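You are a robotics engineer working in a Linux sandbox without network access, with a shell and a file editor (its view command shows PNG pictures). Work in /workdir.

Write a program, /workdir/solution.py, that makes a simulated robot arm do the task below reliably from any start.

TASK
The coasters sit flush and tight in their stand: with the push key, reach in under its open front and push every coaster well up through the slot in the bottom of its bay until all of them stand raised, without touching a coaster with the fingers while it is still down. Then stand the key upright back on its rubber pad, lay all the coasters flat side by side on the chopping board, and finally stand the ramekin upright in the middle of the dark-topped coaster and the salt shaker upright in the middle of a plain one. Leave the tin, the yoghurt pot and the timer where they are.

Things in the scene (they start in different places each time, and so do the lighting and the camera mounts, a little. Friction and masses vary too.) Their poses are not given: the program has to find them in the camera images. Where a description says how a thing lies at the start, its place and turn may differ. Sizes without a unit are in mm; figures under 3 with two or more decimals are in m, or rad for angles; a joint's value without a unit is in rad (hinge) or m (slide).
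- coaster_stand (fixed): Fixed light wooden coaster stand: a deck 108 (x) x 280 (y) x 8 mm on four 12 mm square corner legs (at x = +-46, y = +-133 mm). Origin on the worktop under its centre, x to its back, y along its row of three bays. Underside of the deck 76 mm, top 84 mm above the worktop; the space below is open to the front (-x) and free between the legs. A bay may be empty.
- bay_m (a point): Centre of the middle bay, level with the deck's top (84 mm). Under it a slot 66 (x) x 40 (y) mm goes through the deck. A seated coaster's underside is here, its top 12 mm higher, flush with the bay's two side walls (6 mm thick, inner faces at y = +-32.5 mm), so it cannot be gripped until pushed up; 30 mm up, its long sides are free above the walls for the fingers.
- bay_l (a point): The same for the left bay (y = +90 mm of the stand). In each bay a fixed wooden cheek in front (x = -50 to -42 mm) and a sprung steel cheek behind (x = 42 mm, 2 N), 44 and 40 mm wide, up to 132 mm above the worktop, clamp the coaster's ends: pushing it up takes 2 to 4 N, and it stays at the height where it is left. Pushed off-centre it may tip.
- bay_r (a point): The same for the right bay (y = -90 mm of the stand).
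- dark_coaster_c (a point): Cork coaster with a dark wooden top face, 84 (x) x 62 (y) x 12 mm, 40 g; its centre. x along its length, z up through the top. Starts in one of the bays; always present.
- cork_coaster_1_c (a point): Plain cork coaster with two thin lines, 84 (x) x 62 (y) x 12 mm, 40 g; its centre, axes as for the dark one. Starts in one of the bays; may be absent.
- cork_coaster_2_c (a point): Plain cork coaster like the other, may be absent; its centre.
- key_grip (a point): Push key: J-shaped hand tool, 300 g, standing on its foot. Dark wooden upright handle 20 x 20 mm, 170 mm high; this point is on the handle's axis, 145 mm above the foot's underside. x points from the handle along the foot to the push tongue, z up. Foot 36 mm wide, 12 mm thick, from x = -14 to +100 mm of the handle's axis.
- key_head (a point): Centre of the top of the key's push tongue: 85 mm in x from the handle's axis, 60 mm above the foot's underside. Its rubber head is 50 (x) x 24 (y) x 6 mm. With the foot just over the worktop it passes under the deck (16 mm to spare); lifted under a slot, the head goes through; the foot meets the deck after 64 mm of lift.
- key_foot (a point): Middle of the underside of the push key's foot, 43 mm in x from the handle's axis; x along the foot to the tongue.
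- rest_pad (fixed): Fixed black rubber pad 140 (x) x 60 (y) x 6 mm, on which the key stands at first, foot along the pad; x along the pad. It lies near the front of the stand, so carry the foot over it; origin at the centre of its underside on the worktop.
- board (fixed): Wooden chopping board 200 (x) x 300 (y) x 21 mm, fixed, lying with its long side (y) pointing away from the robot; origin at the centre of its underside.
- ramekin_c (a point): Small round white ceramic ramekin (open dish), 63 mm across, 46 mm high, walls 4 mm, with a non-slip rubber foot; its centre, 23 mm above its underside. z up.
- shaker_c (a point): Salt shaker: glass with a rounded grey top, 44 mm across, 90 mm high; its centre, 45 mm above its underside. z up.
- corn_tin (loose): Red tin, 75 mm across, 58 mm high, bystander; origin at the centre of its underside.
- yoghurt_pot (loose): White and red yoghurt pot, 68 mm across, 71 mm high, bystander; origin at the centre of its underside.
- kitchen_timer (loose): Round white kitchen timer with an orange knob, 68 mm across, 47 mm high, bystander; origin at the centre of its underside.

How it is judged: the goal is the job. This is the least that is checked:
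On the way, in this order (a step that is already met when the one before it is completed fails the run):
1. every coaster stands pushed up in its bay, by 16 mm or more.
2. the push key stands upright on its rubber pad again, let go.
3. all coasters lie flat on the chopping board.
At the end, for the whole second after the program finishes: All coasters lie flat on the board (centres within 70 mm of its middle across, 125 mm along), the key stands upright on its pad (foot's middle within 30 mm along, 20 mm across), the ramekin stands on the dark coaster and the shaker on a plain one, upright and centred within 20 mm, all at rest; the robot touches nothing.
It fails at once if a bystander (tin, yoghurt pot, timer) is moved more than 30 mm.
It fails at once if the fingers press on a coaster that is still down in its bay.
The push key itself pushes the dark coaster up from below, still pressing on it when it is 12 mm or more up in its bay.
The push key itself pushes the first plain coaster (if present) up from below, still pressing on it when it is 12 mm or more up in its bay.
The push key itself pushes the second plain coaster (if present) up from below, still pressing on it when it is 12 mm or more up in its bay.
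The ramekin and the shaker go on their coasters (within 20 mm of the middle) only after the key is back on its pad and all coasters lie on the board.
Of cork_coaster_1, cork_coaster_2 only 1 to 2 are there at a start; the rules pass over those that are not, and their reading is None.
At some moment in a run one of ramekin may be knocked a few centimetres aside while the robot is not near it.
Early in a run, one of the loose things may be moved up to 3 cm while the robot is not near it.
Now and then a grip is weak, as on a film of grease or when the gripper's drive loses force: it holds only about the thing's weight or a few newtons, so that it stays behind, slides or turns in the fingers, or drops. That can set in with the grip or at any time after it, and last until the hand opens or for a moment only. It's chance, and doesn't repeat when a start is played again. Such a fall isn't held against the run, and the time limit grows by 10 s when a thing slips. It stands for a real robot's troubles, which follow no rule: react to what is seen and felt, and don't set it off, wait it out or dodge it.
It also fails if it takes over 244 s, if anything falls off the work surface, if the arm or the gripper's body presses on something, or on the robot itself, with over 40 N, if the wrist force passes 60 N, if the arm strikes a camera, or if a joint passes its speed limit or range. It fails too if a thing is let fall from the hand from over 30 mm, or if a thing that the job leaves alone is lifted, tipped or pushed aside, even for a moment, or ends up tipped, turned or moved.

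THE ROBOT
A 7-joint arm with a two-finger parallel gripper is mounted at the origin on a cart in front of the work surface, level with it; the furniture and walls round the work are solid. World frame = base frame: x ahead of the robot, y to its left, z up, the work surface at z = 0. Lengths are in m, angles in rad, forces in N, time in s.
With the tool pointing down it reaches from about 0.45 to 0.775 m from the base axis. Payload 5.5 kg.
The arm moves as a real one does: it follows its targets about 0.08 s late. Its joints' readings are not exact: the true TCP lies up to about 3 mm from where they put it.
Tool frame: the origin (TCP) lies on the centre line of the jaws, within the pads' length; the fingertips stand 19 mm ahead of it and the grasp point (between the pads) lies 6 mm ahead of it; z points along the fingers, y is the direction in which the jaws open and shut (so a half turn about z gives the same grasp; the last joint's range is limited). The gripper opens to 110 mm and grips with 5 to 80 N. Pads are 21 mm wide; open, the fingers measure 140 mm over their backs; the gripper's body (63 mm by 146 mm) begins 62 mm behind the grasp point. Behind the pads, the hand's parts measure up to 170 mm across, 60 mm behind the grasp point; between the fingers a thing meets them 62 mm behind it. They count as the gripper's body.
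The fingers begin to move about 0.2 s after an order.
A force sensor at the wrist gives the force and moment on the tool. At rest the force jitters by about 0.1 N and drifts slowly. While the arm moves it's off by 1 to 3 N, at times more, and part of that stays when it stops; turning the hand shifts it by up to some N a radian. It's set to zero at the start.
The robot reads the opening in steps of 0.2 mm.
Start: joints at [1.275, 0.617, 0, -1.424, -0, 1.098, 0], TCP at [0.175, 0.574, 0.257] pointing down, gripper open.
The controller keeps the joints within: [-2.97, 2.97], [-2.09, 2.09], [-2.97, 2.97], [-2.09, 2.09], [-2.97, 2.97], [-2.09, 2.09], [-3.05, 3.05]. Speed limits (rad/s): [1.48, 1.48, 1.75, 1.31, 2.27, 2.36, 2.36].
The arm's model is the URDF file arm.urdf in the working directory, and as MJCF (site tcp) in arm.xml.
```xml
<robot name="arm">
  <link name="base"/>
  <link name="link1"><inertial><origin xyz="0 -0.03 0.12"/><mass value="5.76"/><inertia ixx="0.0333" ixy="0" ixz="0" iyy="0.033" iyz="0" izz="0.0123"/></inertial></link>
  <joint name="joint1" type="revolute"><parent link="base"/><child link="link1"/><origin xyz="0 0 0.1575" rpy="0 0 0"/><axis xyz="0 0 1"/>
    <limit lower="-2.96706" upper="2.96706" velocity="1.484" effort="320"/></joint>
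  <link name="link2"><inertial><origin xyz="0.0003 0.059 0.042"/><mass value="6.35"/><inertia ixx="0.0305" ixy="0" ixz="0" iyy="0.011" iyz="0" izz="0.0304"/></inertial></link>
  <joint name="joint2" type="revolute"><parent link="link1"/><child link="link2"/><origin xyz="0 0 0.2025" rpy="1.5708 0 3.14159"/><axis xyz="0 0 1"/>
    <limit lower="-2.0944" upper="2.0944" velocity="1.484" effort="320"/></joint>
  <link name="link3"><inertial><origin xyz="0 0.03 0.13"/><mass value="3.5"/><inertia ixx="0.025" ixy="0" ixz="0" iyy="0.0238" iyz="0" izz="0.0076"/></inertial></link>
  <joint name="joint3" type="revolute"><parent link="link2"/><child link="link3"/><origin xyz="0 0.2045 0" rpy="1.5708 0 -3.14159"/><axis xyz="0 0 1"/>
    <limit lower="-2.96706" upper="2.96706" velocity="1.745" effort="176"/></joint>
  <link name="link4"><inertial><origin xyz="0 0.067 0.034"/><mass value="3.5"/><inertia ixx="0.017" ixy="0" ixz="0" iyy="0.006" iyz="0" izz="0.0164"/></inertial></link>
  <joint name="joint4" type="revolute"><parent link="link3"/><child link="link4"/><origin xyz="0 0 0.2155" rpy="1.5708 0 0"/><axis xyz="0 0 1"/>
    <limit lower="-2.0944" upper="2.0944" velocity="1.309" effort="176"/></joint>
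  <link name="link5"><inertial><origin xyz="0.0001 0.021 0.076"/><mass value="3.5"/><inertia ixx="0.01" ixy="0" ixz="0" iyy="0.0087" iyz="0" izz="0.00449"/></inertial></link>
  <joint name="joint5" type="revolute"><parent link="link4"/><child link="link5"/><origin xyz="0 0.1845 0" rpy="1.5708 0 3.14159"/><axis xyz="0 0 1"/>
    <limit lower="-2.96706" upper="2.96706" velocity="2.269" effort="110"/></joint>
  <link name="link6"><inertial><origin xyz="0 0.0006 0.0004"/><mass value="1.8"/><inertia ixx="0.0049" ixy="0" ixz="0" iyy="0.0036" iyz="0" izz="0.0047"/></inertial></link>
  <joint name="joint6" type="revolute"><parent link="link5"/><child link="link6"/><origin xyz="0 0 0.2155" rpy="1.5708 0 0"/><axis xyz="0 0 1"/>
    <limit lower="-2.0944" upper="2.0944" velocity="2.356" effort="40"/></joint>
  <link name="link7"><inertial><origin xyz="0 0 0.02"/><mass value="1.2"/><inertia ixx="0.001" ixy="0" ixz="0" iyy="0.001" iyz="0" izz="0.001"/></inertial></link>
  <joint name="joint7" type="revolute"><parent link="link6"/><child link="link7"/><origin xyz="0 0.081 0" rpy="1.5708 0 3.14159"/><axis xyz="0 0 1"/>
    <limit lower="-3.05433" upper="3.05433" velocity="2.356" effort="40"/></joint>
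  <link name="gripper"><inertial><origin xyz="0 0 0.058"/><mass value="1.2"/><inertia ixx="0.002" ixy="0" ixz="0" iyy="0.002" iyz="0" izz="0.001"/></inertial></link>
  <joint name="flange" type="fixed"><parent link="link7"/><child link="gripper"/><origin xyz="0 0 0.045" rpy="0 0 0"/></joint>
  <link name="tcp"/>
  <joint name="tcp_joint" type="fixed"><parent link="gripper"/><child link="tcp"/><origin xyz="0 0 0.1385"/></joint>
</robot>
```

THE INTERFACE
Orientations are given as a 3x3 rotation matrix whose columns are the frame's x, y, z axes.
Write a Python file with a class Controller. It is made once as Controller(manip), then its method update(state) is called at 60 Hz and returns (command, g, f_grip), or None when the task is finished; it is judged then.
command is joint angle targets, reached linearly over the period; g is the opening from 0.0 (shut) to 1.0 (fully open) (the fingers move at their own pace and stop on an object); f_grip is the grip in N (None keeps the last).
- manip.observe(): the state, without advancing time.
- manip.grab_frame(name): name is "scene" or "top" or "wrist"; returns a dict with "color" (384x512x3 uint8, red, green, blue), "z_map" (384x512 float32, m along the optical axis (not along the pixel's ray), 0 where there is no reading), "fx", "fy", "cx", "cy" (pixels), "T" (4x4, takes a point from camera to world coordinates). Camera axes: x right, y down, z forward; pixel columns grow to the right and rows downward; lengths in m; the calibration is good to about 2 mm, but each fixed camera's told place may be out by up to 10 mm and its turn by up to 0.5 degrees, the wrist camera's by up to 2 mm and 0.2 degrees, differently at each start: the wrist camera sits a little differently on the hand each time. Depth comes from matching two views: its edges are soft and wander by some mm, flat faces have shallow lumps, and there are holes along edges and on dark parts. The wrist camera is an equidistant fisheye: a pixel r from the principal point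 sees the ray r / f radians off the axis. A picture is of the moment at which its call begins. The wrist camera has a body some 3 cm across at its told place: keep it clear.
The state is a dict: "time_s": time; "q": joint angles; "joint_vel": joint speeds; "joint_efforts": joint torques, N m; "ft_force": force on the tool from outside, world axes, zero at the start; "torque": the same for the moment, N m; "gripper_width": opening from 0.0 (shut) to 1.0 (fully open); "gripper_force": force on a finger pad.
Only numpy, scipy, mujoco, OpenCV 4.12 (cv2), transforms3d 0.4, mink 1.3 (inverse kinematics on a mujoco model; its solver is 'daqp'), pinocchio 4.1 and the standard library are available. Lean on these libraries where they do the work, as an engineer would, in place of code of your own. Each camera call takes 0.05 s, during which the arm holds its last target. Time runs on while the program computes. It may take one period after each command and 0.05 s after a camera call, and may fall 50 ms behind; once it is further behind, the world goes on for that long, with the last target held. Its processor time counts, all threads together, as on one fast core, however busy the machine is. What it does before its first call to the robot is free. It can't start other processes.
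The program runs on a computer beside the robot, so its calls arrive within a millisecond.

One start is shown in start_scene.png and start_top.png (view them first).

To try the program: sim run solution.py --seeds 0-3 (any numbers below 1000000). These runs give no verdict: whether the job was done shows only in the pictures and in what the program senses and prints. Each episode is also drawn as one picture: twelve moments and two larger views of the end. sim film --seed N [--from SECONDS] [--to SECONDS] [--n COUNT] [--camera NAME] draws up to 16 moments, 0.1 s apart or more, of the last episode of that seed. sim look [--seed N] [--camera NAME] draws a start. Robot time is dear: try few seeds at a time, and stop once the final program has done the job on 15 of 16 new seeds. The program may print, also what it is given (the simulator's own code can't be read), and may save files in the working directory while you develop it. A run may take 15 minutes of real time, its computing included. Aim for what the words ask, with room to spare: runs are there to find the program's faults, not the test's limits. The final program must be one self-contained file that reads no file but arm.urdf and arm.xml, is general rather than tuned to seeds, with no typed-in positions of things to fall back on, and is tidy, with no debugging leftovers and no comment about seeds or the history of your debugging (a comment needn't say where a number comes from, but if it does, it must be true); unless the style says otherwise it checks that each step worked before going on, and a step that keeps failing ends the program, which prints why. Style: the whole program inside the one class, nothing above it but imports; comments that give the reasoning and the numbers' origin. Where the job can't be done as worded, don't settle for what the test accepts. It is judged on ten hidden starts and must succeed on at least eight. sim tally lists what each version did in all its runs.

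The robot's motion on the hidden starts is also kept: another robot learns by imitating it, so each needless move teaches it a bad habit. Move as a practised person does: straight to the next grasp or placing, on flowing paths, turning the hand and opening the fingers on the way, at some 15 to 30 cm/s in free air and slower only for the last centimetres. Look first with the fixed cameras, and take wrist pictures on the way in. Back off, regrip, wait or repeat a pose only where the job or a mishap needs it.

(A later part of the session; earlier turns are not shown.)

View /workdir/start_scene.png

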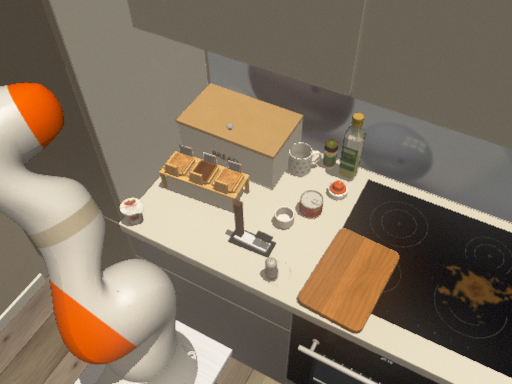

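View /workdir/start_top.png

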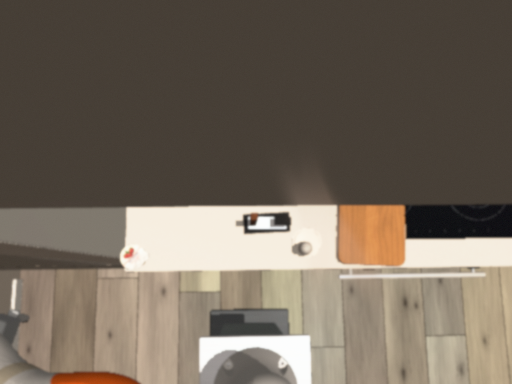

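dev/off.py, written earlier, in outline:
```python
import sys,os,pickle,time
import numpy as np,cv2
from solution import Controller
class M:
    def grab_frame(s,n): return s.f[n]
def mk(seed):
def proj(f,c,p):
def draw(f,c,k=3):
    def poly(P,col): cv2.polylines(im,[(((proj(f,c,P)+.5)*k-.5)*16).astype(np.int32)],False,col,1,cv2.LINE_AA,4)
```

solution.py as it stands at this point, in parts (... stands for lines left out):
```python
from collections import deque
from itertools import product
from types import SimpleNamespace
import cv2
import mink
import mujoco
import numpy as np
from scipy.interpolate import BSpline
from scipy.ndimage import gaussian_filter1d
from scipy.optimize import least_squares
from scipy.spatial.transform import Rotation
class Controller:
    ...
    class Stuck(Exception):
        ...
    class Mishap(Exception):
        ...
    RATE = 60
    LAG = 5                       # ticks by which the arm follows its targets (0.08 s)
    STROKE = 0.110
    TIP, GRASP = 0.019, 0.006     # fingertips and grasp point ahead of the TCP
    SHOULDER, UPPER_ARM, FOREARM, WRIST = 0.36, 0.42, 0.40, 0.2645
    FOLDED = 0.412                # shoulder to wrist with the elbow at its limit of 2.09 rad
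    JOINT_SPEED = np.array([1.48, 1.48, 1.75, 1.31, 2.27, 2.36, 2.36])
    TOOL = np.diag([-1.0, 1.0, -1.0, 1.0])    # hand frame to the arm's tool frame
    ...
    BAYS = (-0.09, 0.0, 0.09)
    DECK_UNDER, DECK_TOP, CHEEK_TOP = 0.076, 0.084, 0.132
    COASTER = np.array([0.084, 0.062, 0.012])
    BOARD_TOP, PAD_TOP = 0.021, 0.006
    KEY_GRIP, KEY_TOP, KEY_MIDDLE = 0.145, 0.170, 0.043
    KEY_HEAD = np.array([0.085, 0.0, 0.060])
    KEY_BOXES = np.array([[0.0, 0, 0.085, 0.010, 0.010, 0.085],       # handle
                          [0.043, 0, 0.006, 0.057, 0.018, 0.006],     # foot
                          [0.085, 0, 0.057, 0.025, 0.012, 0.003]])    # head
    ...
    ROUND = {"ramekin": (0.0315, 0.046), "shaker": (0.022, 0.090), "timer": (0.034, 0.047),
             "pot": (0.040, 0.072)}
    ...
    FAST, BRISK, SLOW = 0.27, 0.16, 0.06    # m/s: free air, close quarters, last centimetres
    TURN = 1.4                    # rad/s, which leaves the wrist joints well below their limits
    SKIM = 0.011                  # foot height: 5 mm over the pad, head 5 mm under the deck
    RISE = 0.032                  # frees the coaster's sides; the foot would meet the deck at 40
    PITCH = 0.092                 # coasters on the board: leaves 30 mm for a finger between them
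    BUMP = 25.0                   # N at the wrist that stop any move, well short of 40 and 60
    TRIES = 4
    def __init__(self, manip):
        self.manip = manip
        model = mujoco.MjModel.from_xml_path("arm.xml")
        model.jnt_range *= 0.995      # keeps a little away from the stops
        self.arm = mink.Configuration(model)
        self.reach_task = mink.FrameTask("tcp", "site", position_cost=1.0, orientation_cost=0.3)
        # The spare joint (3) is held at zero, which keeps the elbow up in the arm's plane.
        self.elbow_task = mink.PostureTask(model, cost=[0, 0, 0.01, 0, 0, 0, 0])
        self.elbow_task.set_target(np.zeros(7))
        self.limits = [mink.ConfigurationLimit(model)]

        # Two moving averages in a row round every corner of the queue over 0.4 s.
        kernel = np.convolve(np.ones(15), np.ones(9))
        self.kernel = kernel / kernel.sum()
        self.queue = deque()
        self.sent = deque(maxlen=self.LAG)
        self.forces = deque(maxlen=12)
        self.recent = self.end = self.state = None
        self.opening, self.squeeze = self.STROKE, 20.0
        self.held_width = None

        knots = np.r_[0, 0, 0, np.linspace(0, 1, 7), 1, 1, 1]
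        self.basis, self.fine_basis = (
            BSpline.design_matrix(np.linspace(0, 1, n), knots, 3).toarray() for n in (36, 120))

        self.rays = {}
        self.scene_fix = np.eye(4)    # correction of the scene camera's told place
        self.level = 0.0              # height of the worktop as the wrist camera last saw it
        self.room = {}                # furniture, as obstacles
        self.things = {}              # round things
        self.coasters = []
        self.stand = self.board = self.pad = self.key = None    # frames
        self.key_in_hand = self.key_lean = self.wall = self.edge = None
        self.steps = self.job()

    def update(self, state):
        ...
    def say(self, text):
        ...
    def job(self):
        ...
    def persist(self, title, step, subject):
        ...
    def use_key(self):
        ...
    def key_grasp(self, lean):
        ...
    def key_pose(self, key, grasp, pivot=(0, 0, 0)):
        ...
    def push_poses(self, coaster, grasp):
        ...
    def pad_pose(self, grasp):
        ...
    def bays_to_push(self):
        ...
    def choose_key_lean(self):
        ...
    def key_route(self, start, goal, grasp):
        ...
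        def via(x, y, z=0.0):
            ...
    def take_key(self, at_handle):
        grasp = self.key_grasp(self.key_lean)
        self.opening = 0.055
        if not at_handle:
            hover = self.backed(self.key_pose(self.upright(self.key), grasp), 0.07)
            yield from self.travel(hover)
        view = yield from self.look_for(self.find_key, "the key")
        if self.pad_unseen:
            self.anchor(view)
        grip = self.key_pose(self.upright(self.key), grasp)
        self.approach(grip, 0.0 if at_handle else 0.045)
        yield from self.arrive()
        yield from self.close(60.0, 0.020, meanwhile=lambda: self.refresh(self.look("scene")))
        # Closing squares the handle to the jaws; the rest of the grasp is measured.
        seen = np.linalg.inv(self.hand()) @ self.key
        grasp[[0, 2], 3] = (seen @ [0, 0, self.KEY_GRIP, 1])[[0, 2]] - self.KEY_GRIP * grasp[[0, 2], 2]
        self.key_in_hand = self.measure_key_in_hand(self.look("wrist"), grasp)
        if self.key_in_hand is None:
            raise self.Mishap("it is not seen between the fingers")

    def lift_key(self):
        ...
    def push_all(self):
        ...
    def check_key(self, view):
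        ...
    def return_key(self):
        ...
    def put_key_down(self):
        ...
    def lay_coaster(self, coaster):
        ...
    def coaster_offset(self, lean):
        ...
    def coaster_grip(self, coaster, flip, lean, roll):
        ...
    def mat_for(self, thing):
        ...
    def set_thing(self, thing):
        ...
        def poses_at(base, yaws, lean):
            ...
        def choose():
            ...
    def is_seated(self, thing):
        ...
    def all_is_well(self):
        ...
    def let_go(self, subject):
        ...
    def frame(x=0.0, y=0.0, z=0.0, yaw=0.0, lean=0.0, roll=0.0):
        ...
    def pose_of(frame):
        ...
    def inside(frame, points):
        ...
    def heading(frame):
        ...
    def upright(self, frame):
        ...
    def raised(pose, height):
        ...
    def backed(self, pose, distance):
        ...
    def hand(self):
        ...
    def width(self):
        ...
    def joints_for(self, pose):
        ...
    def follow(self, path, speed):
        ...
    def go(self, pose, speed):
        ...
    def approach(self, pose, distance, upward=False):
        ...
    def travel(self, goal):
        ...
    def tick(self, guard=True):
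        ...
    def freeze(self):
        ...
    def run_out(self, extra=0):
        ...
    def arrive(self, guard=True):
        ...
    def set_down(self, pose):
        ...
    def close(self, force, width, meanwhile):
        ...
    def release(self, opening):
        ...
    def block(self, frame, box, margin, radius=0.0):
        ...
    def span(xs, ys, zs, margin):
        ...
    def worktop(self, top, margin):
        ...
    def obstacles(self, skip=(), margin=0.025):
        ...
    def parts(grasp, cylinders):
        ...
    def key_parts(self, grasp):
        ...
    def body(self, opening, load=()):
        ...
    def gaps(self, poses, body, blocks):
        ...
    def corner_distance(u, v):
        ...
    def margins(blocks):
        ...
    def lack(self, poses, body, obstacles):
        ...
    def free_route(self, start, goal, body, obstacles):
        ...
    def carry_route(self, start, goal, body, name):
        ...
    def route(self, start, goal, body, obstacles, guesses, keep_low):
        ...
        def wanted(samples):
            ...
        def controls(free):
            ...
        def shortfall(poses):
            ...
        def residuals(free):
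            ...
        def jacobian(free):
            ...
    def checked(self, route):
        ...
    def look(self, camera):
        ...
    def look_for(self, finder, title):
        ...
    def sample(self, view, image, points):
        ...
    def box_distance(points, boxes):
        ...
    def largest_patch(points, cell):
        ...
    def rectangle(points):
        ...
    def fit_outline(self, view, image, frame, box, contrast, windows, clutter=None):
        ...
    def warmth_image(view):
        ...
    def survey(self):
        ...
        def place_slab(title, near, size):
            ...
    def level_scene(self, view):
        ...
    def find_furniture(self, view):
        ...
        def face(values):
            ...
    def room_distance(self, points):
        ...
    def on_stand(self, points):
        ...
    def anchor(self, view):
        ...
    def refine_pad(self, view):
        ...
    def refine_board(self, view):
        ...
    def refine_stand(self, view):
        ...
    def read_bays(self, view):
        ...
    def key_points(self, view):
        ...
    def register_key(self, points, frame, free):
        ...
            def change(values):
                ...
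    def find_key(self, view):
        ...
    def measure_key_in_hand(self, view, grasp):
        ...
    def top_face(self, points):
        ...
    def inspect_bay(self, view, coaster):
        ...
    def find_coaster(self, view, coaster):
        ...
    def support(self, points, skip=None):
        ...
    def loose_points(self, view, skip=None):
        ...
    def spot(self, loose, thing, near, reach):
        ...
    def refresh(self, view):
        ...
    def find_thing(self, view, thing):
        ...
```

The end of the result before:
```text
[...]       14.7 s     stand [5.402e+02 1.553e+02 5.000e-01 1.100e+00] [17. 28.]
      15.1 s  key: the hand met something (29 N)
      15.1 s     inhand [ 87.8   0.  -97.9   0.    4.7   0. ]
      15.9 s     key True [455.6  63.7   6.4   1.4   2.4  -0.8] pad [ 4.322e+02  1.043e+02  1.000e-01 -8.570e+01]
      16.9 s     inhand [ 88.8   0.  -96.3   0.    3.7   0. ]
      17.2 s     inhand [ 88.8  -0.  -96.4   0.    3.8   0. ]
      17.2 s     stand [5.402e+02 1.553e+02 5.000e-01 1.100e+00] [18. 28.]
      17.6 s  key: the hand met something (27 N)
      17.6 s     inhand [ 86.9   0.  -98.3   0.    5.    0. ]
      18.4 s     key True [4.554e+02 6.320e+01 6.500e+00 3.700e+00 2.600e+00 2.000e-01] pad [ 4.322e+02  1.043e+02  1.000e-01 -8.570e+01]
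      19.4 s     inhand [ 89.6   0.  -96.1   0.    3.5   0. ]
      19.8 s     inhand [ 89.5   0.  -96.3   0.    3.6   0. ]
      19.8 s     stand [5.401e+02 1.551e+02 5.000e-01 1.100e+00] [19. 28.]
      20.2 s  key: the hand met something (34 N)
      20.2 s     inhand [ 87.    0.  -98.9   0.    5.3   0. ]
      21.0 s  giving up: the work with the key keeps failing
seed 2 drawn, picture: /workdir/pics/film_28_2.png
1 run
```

```bash
cd /workdir/dev; cat >> off.py <<'E'
import glob
def load(seed,i,nxt=False):
    f=pickle.load(open(f'data/r{seed}/f{i:03d}.pkl','rb'));m=M();m.f={f['name']:f};c=Controller(m);c.state=f['st']
    g=f
    if nxt and os.path.exists(f'data/r{seed}/f{i+1:03d}.pkl'): g=pickle.load(open(f'data/r{seed}/f{i+1:03d}.pkl','rb'))
    for k,v in g['model'].items(): setattr(c,k,v)
    return c,f
def log(seed): return np.fromfile(f'data/r{seed}/log.bin').reshape(-1,30)
def sheet(seed,idx,k=1.5,cols=2,out='a',nxt=True):
    ims=[]
    for i in idx:
        c,f=load(seed,i,nxt)
        if f['model']['key_in_hand'] is not None and f['st']['gripper_width']<.3: c.key=c.hand()@f['model']['key_in_hand']
        im=draw(f,c,k);cv2.putText(im,f"{seed}/{i} t={f['st']['time_s']:.1f}",(10,25),0,.7,(255,255,255),2);ims.append(im)
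    while len(ims)%cols: ims.append(ims[0]*0)
    cv2.imwrite(f'pics/{out}.png',np.vstack([np.hstack(ims[i:i+cols]) for i in range(0,len(ims),cols)]))
E
python3 -c "
from off import *
sheet(2,[1,3,4,6,8,9],2)"
```

View /workdir/pics/a.png

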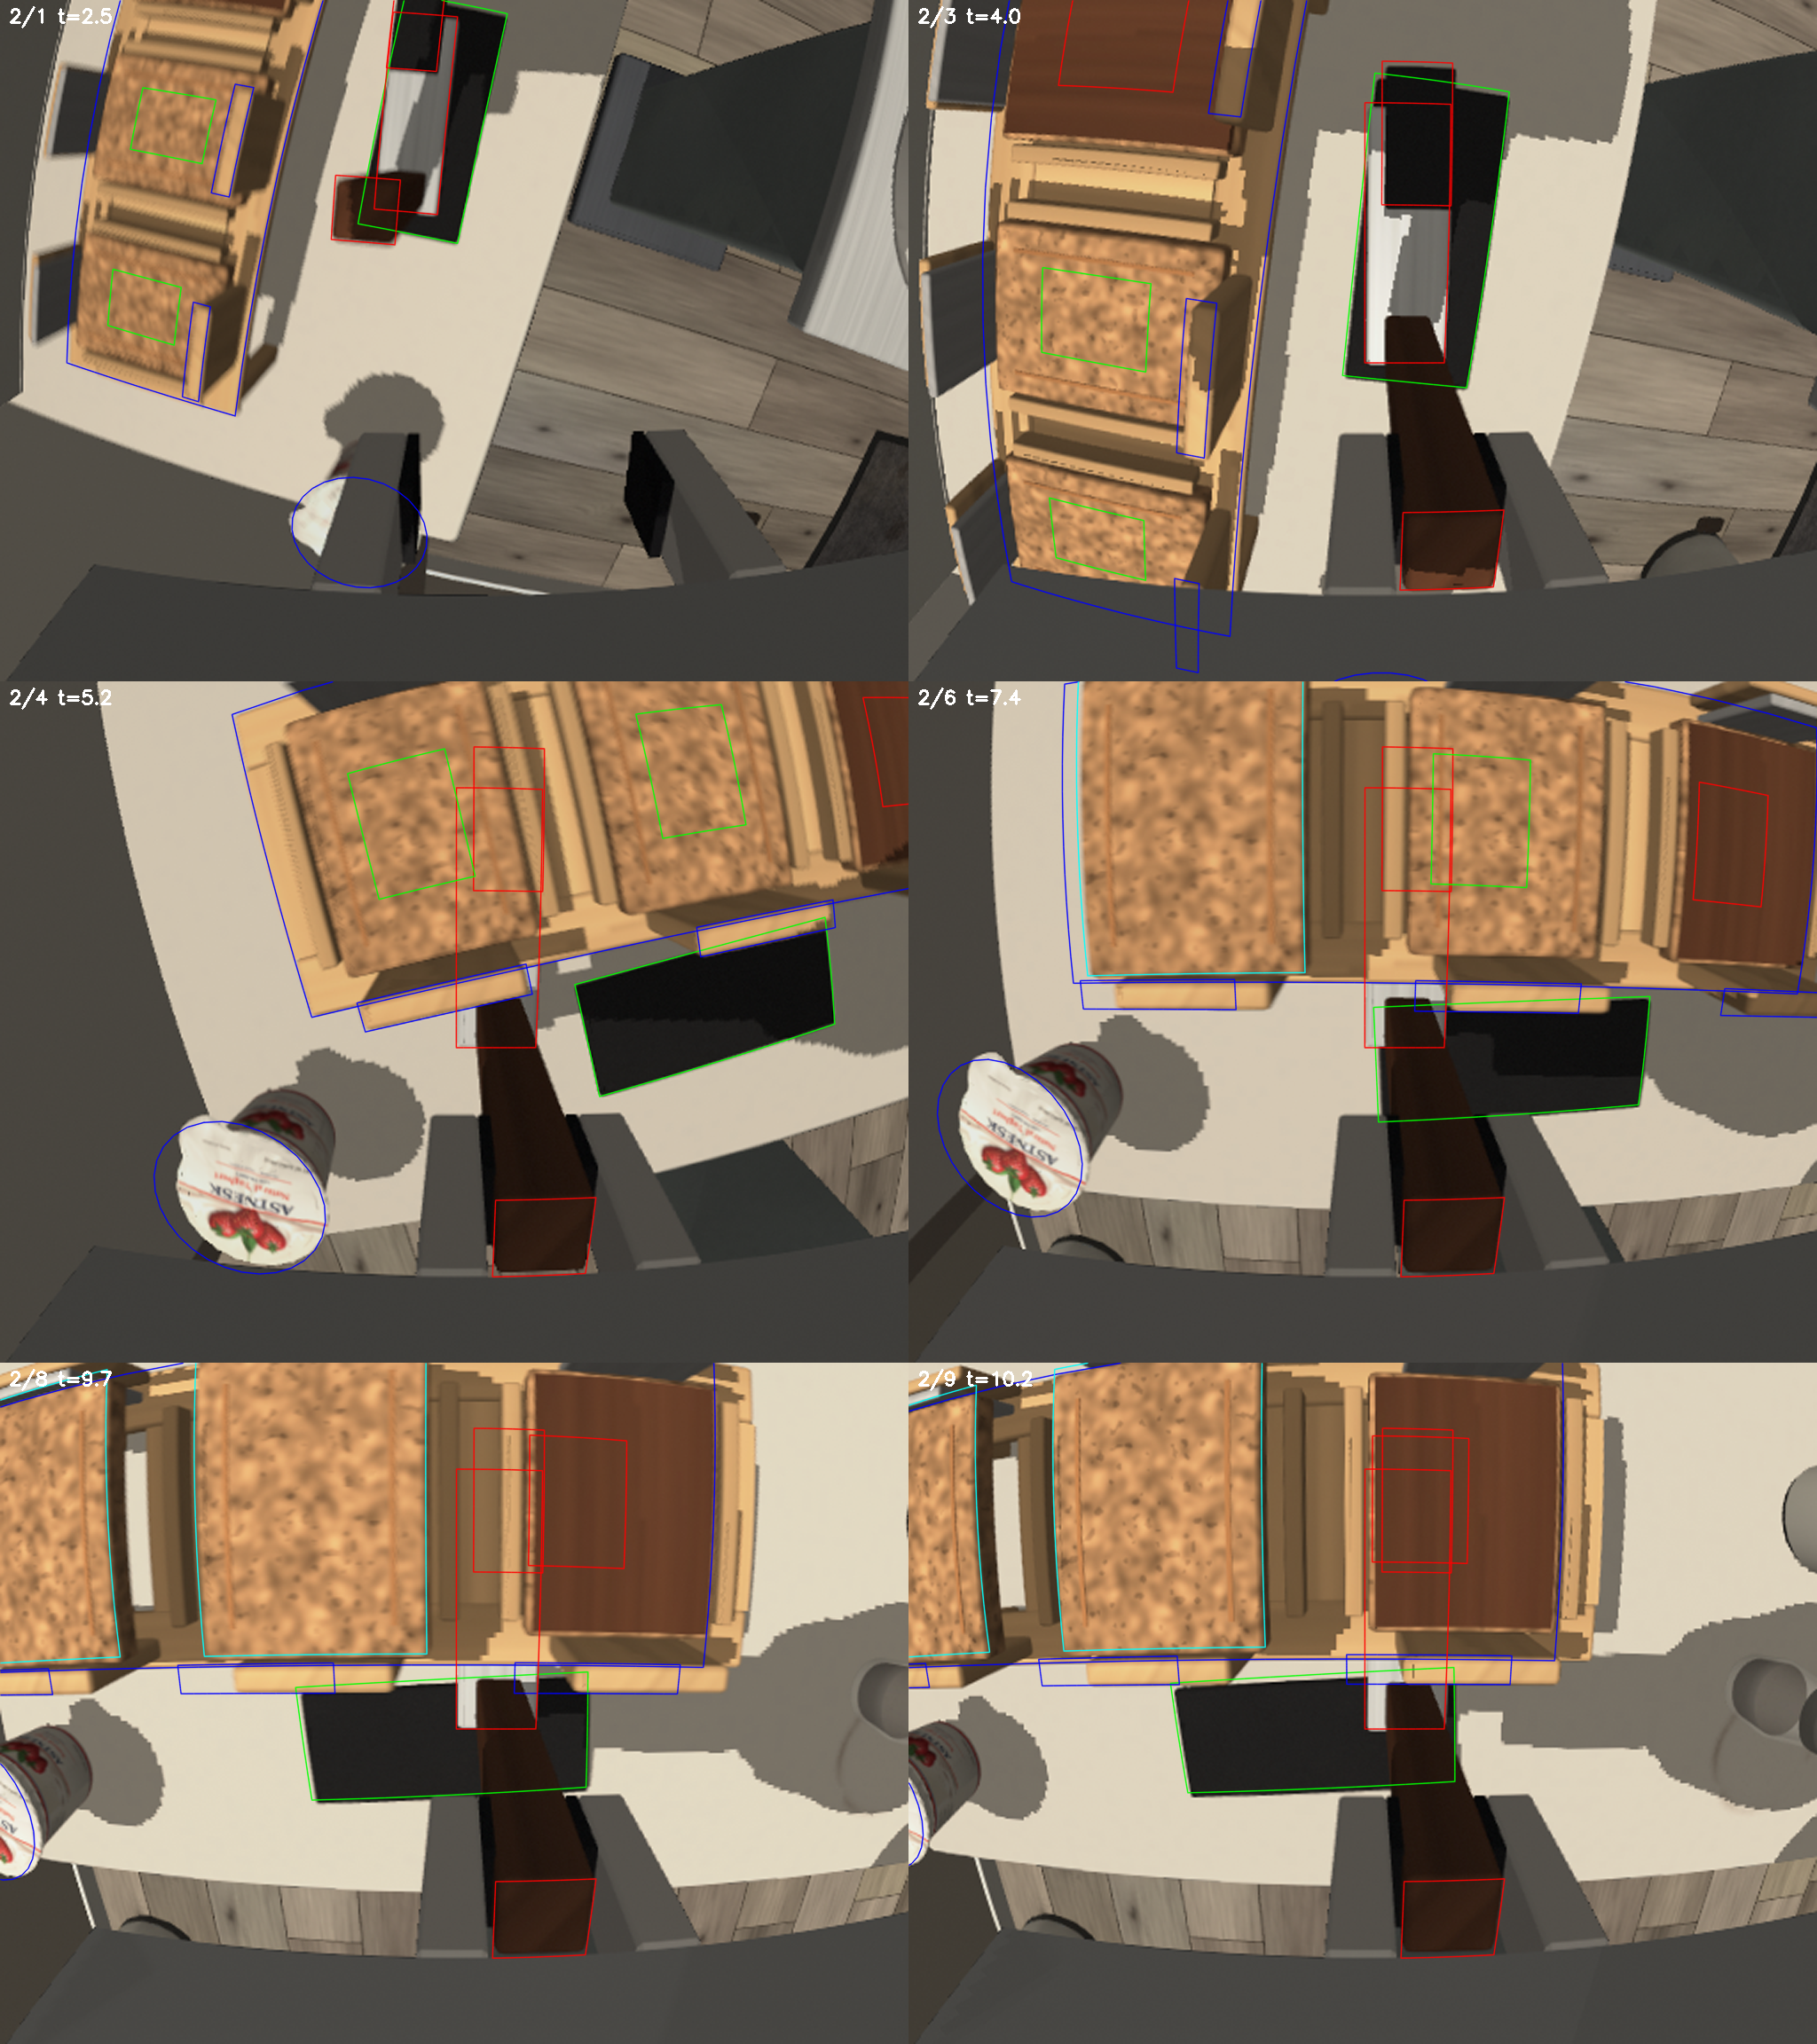

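```bash
cd /workdir/dev; python3 -c "
from off import *
L=log(2);np.set_printoptions(precision=2)
k=(L[:,0]>9.9)&(L[:,0]<10.4)
print(np.c_[L[k,0],L[k,3]*1000,L[k,21:]])
k=(L[:,0]>3)&(L[:,0]<8)
print(np.c_[L[k,0],L[k,1:4]*1000,L[k,21:]][::4])
c,f=load(2,8);v=c.look('wrist');w=c.warmth_image(v);print(w[100,::8])
c,f=load(2,0);v=c.look('scene');w=c.warmth_image(v);print(w[185,150:270:2])
"
```

```text
[[  9.92 162.28  -0.42  -2.17  -2.89  -0.12   0.08   0.    19.61  60.     0.  ]
 [  9.93 162.4   -0.11  -2.57  -3.28  -0.17   0.08  -0.    19.61  60.     0.  ]
 [  9.95 162.57  -0.14  -2.3   -3.26  -0.19   0.08  -0.01  19.61  60.     0.  ]
 [  9.97 162.79  -0.18  -2.45  -2.47  -0.18   0.09  -0.01  19.61  60.     0.  ]
 [  9.98 163.09  -0.35  -1.91  -2.92  -0.17   0.09  -0.01  19.61  60.     0.  ]
 [ 10.   163.46  -0.38  -1.64  -2.81  -0.15   0.09   0.    19.61  60.     0.  ]
 [ 10.02 163.92  -0.19  -1.45  -3.27  -0.13   0.08   0.01  19.61  60.     0.  ]
 [ 10.03 164.47  -0.2   -1.08  -3.03  -0.11   0.07  -0.01  19.61  60.     0.  ]
 [ 10.05 165.11   0.02  -1.1   -2.98  -0.08   0.1    0.    19.61  60.     0.  ]
 [ 10.07 165.83  -0.26  -1.07  -3.15  -0.05   0.1   -0.01  19.61  60.     0.  ]
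 [ 10.08 166.64  -0.08  -0.77  -3.49  -0.05   0.11  -0.01  19.61  60.     0.  ]
 [ 10.1  167.54   0.08  -0.59  -4.17  -0.02   0.09   0.01  19.61  60.     0.  ]
 [ 10.12 168.52  -0.01  -0.68  -4.24  -0.     0.1    0.01  19.61  60.     0.  ]
 [ 10.13 169.58  -0.1   -0.6   -3.83  -0.01   0.11   0.01  19.61  60.     0.  ]
 [ 10.15 170.71  -0.26  -0.    -4.12   0.01   0.1    0.01  19.61  60.     0.  ]
 [ 10.17 171.89  -0.02  -0.14  -3.61   0.02   0.1    0.01  19.61  60.     0.  ]
 [ 10.18 173.12  -0.67  -0.46  -4.03   0.03   0.1    0.    19.61  60.     0.  ]
 [ 10.2  168.52  19.49   0.56 -36.5   -0.04  -3.11  -0.12  19.61  60.     0.  ]
 [ 10.22 168.51  27.53   0.19 -50.72  -0.33  -4.56  -0.25  19.61  60.01   0.  ]
 [ 10.28 168.48   6.09  -1.81 -12.06  -0.46  -0.96  -0.15  19.61  59.97   0.  ]
 [ 10.3  168.41  -0.39  -0.48  -3.86   0.13   0.09   0.03  19.61  59.96   0.  ]
 [ 10.32 168.3   -0.51  -0.32  -4.21  -0.03   0.2   -0.    19.61  59.97   0.  ]
 [ 10.33 168.15  -0.29  -0.31  -3.55   0.01   0.15   0.    19.61  59.97   0.  ]
 [ 10.35 167.94  -0.4   -0.13  -3.28   0.     0.13   0.01  19.61  59.97   0.  ]
 [ 10.37 167.68  -0.14  -0.23  -2.78   0.     0.1    0.    19.61  59.97   0.  ]
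 [ 10.38 167.36  -0.08   0.27  -2.65   0.01   0.08  -0.    19.61  59.97   0.  ]]
[[  3.02 431.71 147.57 196.47   0.61  -0.67   0.1   -0.03  -0.05  -0.    54.91   0.    55.  ]
 [  3.08 432.92 147.06 188.75   0.76  -0.07   0.15  -0.03  -0.06   0.    54.91   0.    55.  ]
 [  3.15 433.17 146.96 181.25   1.03  -0.57   0.63  -0.01  -0.04   0.    54.91   0.    55.  ]
 [  3.22 433.17 146.96 174.46  -0.14  -1.13  -0.33  -0.    -0.02  -0.01  54.91   0.    55.  ]
 [  3.28 433.17 146.96 168.74   0.01  -0.18  -0.99   0.     0.     0.    54.91   0.    55.  ]
 [  3.35 433.17 146.96 164.2    0.32  -0.69   0.24  -0.01   0.    -0.    54.91   0.    55.  ]
 [  3.42 433.17 146.96 160.93  -0.29   0.02  -0.19   0.     0.     0.    54.91   0.    55.  ]
 [  3.48 433.17 146.96 158.83  -0.44   0.31  -0.44  -0.    -0.    -0.    54.91   0.    55.  ]
 [  3.55 433.17 146.96 157.72   0.06   0.03  -0.31   0.01  -0.    -0.    54.91   0.    55.  ]
 [  3.62 433.17 146.96 157.36  -0.5   -0.23  -0.06   0.01  -0.     0.01  54.91   0.     0.  ]
 [  3.73 433.17 146.96 157.34  -0.29  -0.18   0.21   0.02   0.    -0.    54.91   0.     0.  ]
 [  3.8  433.17 146.96 157.34  -0.16  -0.02   0.31   0.01  -0.01  -0.    54.91   0.     0.  ]
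 [  3.87 433.17 146.96 157.34  -0.15  -0.23   0.37  -0.01  -0.01  -0.01  40.79   0.     0.  ]
 [  3.93 433.17 146.96 157.34  -1.74  -0.38   0.86  -0.02   0.17  -0.03  19.61  60.     0.  ]
 [  4.   433.16 146.96 157.34  -0.49   0.07   0.62   0.01   0.04   0.04  19.61  60.     0.  ]
 [  4.12 433.16 146.96 157.59  -0.47  -0.17  -0.61  -0.     0.     0.04  19.61  60.     0.  ]
 [  4.18 433.22 147.17 158.38  -0.56   0.05  -2.85   0.11   0.01   0.01  19.61  60.     0.  ]
 [  4.25 433.53 148.18 159.6   -0.33  -0.32  -3.17   0.07   0.03  -0.    19.61  60.     0.  ]
 [  4.32 434.26 150.5  160.85  -0.41  -0.55  -2.7    0.03   0.05  -0.02  19.61  60.     0.  ]
 [  4.38 435.43 154.23 161.76  -1.47  -0.96  -3.01   0.02   0.05  -0.02  19.61  60.     0.  ]
 [  4.45 436.96 159.03 162.1   -0.58  -0.11  -2.63   0.02   0.06  -0.03  19.61  60.     0.  ]
 [  4.52 438.63 164.3  162.11  -1.72  -0.37  -1.28   0.05   0.05  -0.    19.61  60.     0.  ]
 [  4.58 440.32 169.6  162.09  -0.61  -0.28  -2.79   0.08   0.02  -0.01  19.61  60.     0.  ]
 [  4.65 442.01 174.91 162.08  -0.15  -0.84  -1.95   0.08   0.04   0.01  19.61  59.99   0.  ]
 [  4.72 443.69 180.21 162.07   0.5   -1.05  -1.48   0.08   0.05   0.01  19.61  60.     0.  ]
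 [  4.78 445.38 185.52 162.07   0.03   0.13  -3.03   0.08   0.06   0.01  19.61  60.     0.  ]
 [  4.85 447.07 190.82 162.07  -0.04   0.78  -3.72   0.08   0.07   0.    19.61  60.     0.  ]
 [  4.92 448.76 196.13 162.07  -0.44  -1.09  -3.73   0.06   0.07   0.    19.61  60.     0.  ]
 [  4.98 450.44 201.44 162.07  -0.68  -0.95  -5.37   0.05   0.09   0.01  19.61  59.99   0.  ]
 [  5.05 452.13 206.74 162.07  -1.27  -0.06  -3.53   0.05   0.08   0.01  19.61  59.99   0.  ]
 [  5.12 453.82 212.05 162.06  -0.22  -1.43  -3.85   0.04   0.09   0.    19.61  59.99   0.  ]
 [  5.18 455.47 217.26 162.05  -0.14  -1.    -4.18   0.04   0.09   0.    19.61  59.99   0.  ]
 [  5.25 456.93 221.83 162.03   0.72   0.59  -2.63   0.06   0.08   0.02  19.61  60.     0.  ]
 [  5.37 457.85 225.15 162.07  -0.75  -0.75  -3.73  -0.09   0.13  -0.01  19.61  60.     0.  ]
 [  5.43 458.09 226.98 162.6   -0.18   0.79  -2.84   0.04   0.07   0.02  19.61  60.     0.  ]
 [  5.5  457.8  227.55 164.25  -0.88   0.49  -3.75   0.08   0.06   0.02  19.61  60.     0.  ]
 [  5.57 457.32 227.49 167.3   -0.41   0.8   -3.69   0.06   0.08   0.01  19.61  60.     0.  ]
 [  5.63 457.   227.39 171.65  -0.42   0.14  -3.83   0.01   0.11  -0.    19.61  60.     0.  ]
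 [  5.7  456.91 227.37 176.75   0.16  -0.2   -3.58   0.     0.11   0.    19.61  60.     0.  ]
 [  5.77 456.91 227.37 182.05  -0.04  -0.85  -2.59  -0.01   0.11   0.    19.61  60.     0.  ]
 [  5.83 456.91 227.37 187.34   0.82   0.22  -4.87  -0.02   0.04  -0.01  19.61  60.     0.  ]
 [  5.9  456.91 227.37 192.64   0.91  -0.88  -4.88  -0.01   0.05  -0.    19.61  60.     0.  ]
 [  5.97 456.91 227.37 197.73  -0.22   0.22  -4.96  -0.01   0.07  -0.02  19.61  60.     0.  ]
 [  6.03 456.91 227.37 202.05  -0.36   0.47  -3.71   0.     0.1   -0.02  19.61  60.     0.  ]
 [  6.1  456.91 227.37 205.05  -0.15   0.03  -4.35  -0.     0.18   0.    19.61  60.     0.  ]
 [  6.17 456.91 227.37 206.64  -0.08  -0.16  -3.69  -0.01   0.21  -0.    19.61  60.     0.  ]
 [  6.28 456.91 227.37 207.1    0.02  -0.28  -4.31   0.     0.2   -0.01  19.61  60.     0.  ]
 [  6.35 456.91 227.37 206.39   0.32   0.04  -4.42   0.01   0.12   0.    19.61  60.     0.  ]
 [  6.42 456.91 227.37 204.04   0.05  -0.38  -2.35  -0.02   0.1    0.    19.61  60.     0.  ]
 [  6.48 456.91 227.37 199.64   0.09   0.22  -1.45   0.     0.09   0.    19.61  60.     0.  ]
 [  6.55 456.91 227.37 193.33   0.64  -0.15  -1.87   0.01   0.1    0.    19.61  60.     0.  ]
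 [  6.62 456.91 227.37 186.1   -0.39  -1.23  -2.62   0.01   0.1    0.01  19.61  60.     0.  ]
 [  6.68 456.91 227.37 179.32  -0.33   0.15  -3.74   0.01   0.09   0.02  19.61  60.     0.  ]
 [  6.75 456.91 227.37 173.59   0.88   0.33  -3.35  -0.     0.09   0.    19.61  60.     0.  ]
 [  6.82 456.92 226.97 169.06   1.41   0.47  -3.02   0.02   0.08   0.01  19.61  60.     0.  ]
 [  6.88 456.97 225.01 165.79   0.34   0.34  -2.88   0.06   0.11   0.01  19.61  60.     0.  ]
 [  6.95 457.11 220.43 163.69  -0.07   1.3   -3.53   0.12   0.12   0.01  19.61  60.     0.  ]
 [  7.02 457.32 213.04 162.58   0.34   1.72  -3.35   0.16   0.11   0.01  19.61  60.     0.  ]
 [  7.08 457.59 203.47 162.22  -0.29   1.93  -2.97   0.13   0.11   0.    19.61  60.     0.  ]
 [  7.15 457.89 192.97 162.19   1.1    0.84  -2.39   0.08   0.09  -0.    19.61  60.     0.  ]
 [  7.22 458.2  182.38 162.19   0.15   0.51  -3.02   0.01   0.1    0.    19.61  60.     0.  ]
 [  7.28 458.5  171.8  162.19  -0.36  -0.66  -1.72  -0.01   0.1    0.    19.61  60.     0.  ]
 [  7.35 458.8  161.3  162.19  -1.28   0.3   -3.11  -0.01   0.1    0.01  19.61  60.     0.  ]
 [  7.42 459.07 151.73 162.19   0.11  -1.12  -3.09  -0.03   0.1    0.01  19.61  60.     0.  ]
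 [  7.53 459.27 144.48 162.19   0.07   1.38  -2.62   0.15   0.1    0.    19.61  60.     0.  ]
 [  7.6  459.3  140.58 162.19   0.24  -0.7   -2.24  -0.04   0.1    0.01  19.61  60.     0.  ]
 [  7.67 459.12 140.17 162.27   0.58  -1.92  -2.67  -0.17   0.08  -0.01  19.61  60.     0.  ]
 [  7.73 458.82 141.87 162.97  -0.08  -1.86  -3.42  -0.16   0.09   0.    19.61  60.     0.  ]
 [  7.8  458.53 143.88 164.9   -0.37  -0.76  -3.32  -0.06   0.09   0.01  19.61  60.     0.  ]
 [  7.87 458.33 145.22 168.24  -0.99  -0.04  -3.83   0.02   0.1   -0.    19.61  60.     0.  ]
 [  7.93 458.25 145.73 172.8   -0.72  -0.08  -3.94   0.05   0.1   -0.    19.61  60.     0.  ]]
[0.23 0.23 0.23 0.23 0.23 0.23 0.27 0.23 0.22 0.06 0.05 0.2  0.2  0.2  0.22 0.23 0.27 0.22 0.23 0.23 0.23 0.23 0.23 0.22 0.22 0.23 0.23 0.22 0.23 0.23 0.23 0.2  0.2  0.2  0.2  0.2  0.2  0.23 0.29
 0.28 0.29 0.29 0.29 0.29 0.29 0.29 0.28 0.29 0.28 0.29 0.28 0.2  0.21 0.13 0.05 0.05 0.05 0.05 0.05 0.05 0.05 0.05 0.05 0.05]
[0.03 0.03 0.03 0.03 0.03 0.18 0.24 0.2  0.24 0.23 0.24 0.25 0.24 0.25 0.27 0.28 0.25 0.25 0.25 0.25 0.23 0.19 0.24 0.27 0.27 0.27 0.26 0.27 0.27 0.28 0.27 0.28 0.23 0.24 0.25 0.24 0.25 0.34 0.32
 0.35 0.33 0.25 0.08 0.03 0.03 0.19 0.05 0.03 0.04 0.03 0.04 0.04 0.03 0.03 0.04 0.05 0.02 0.06 0.04 0.04]
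```

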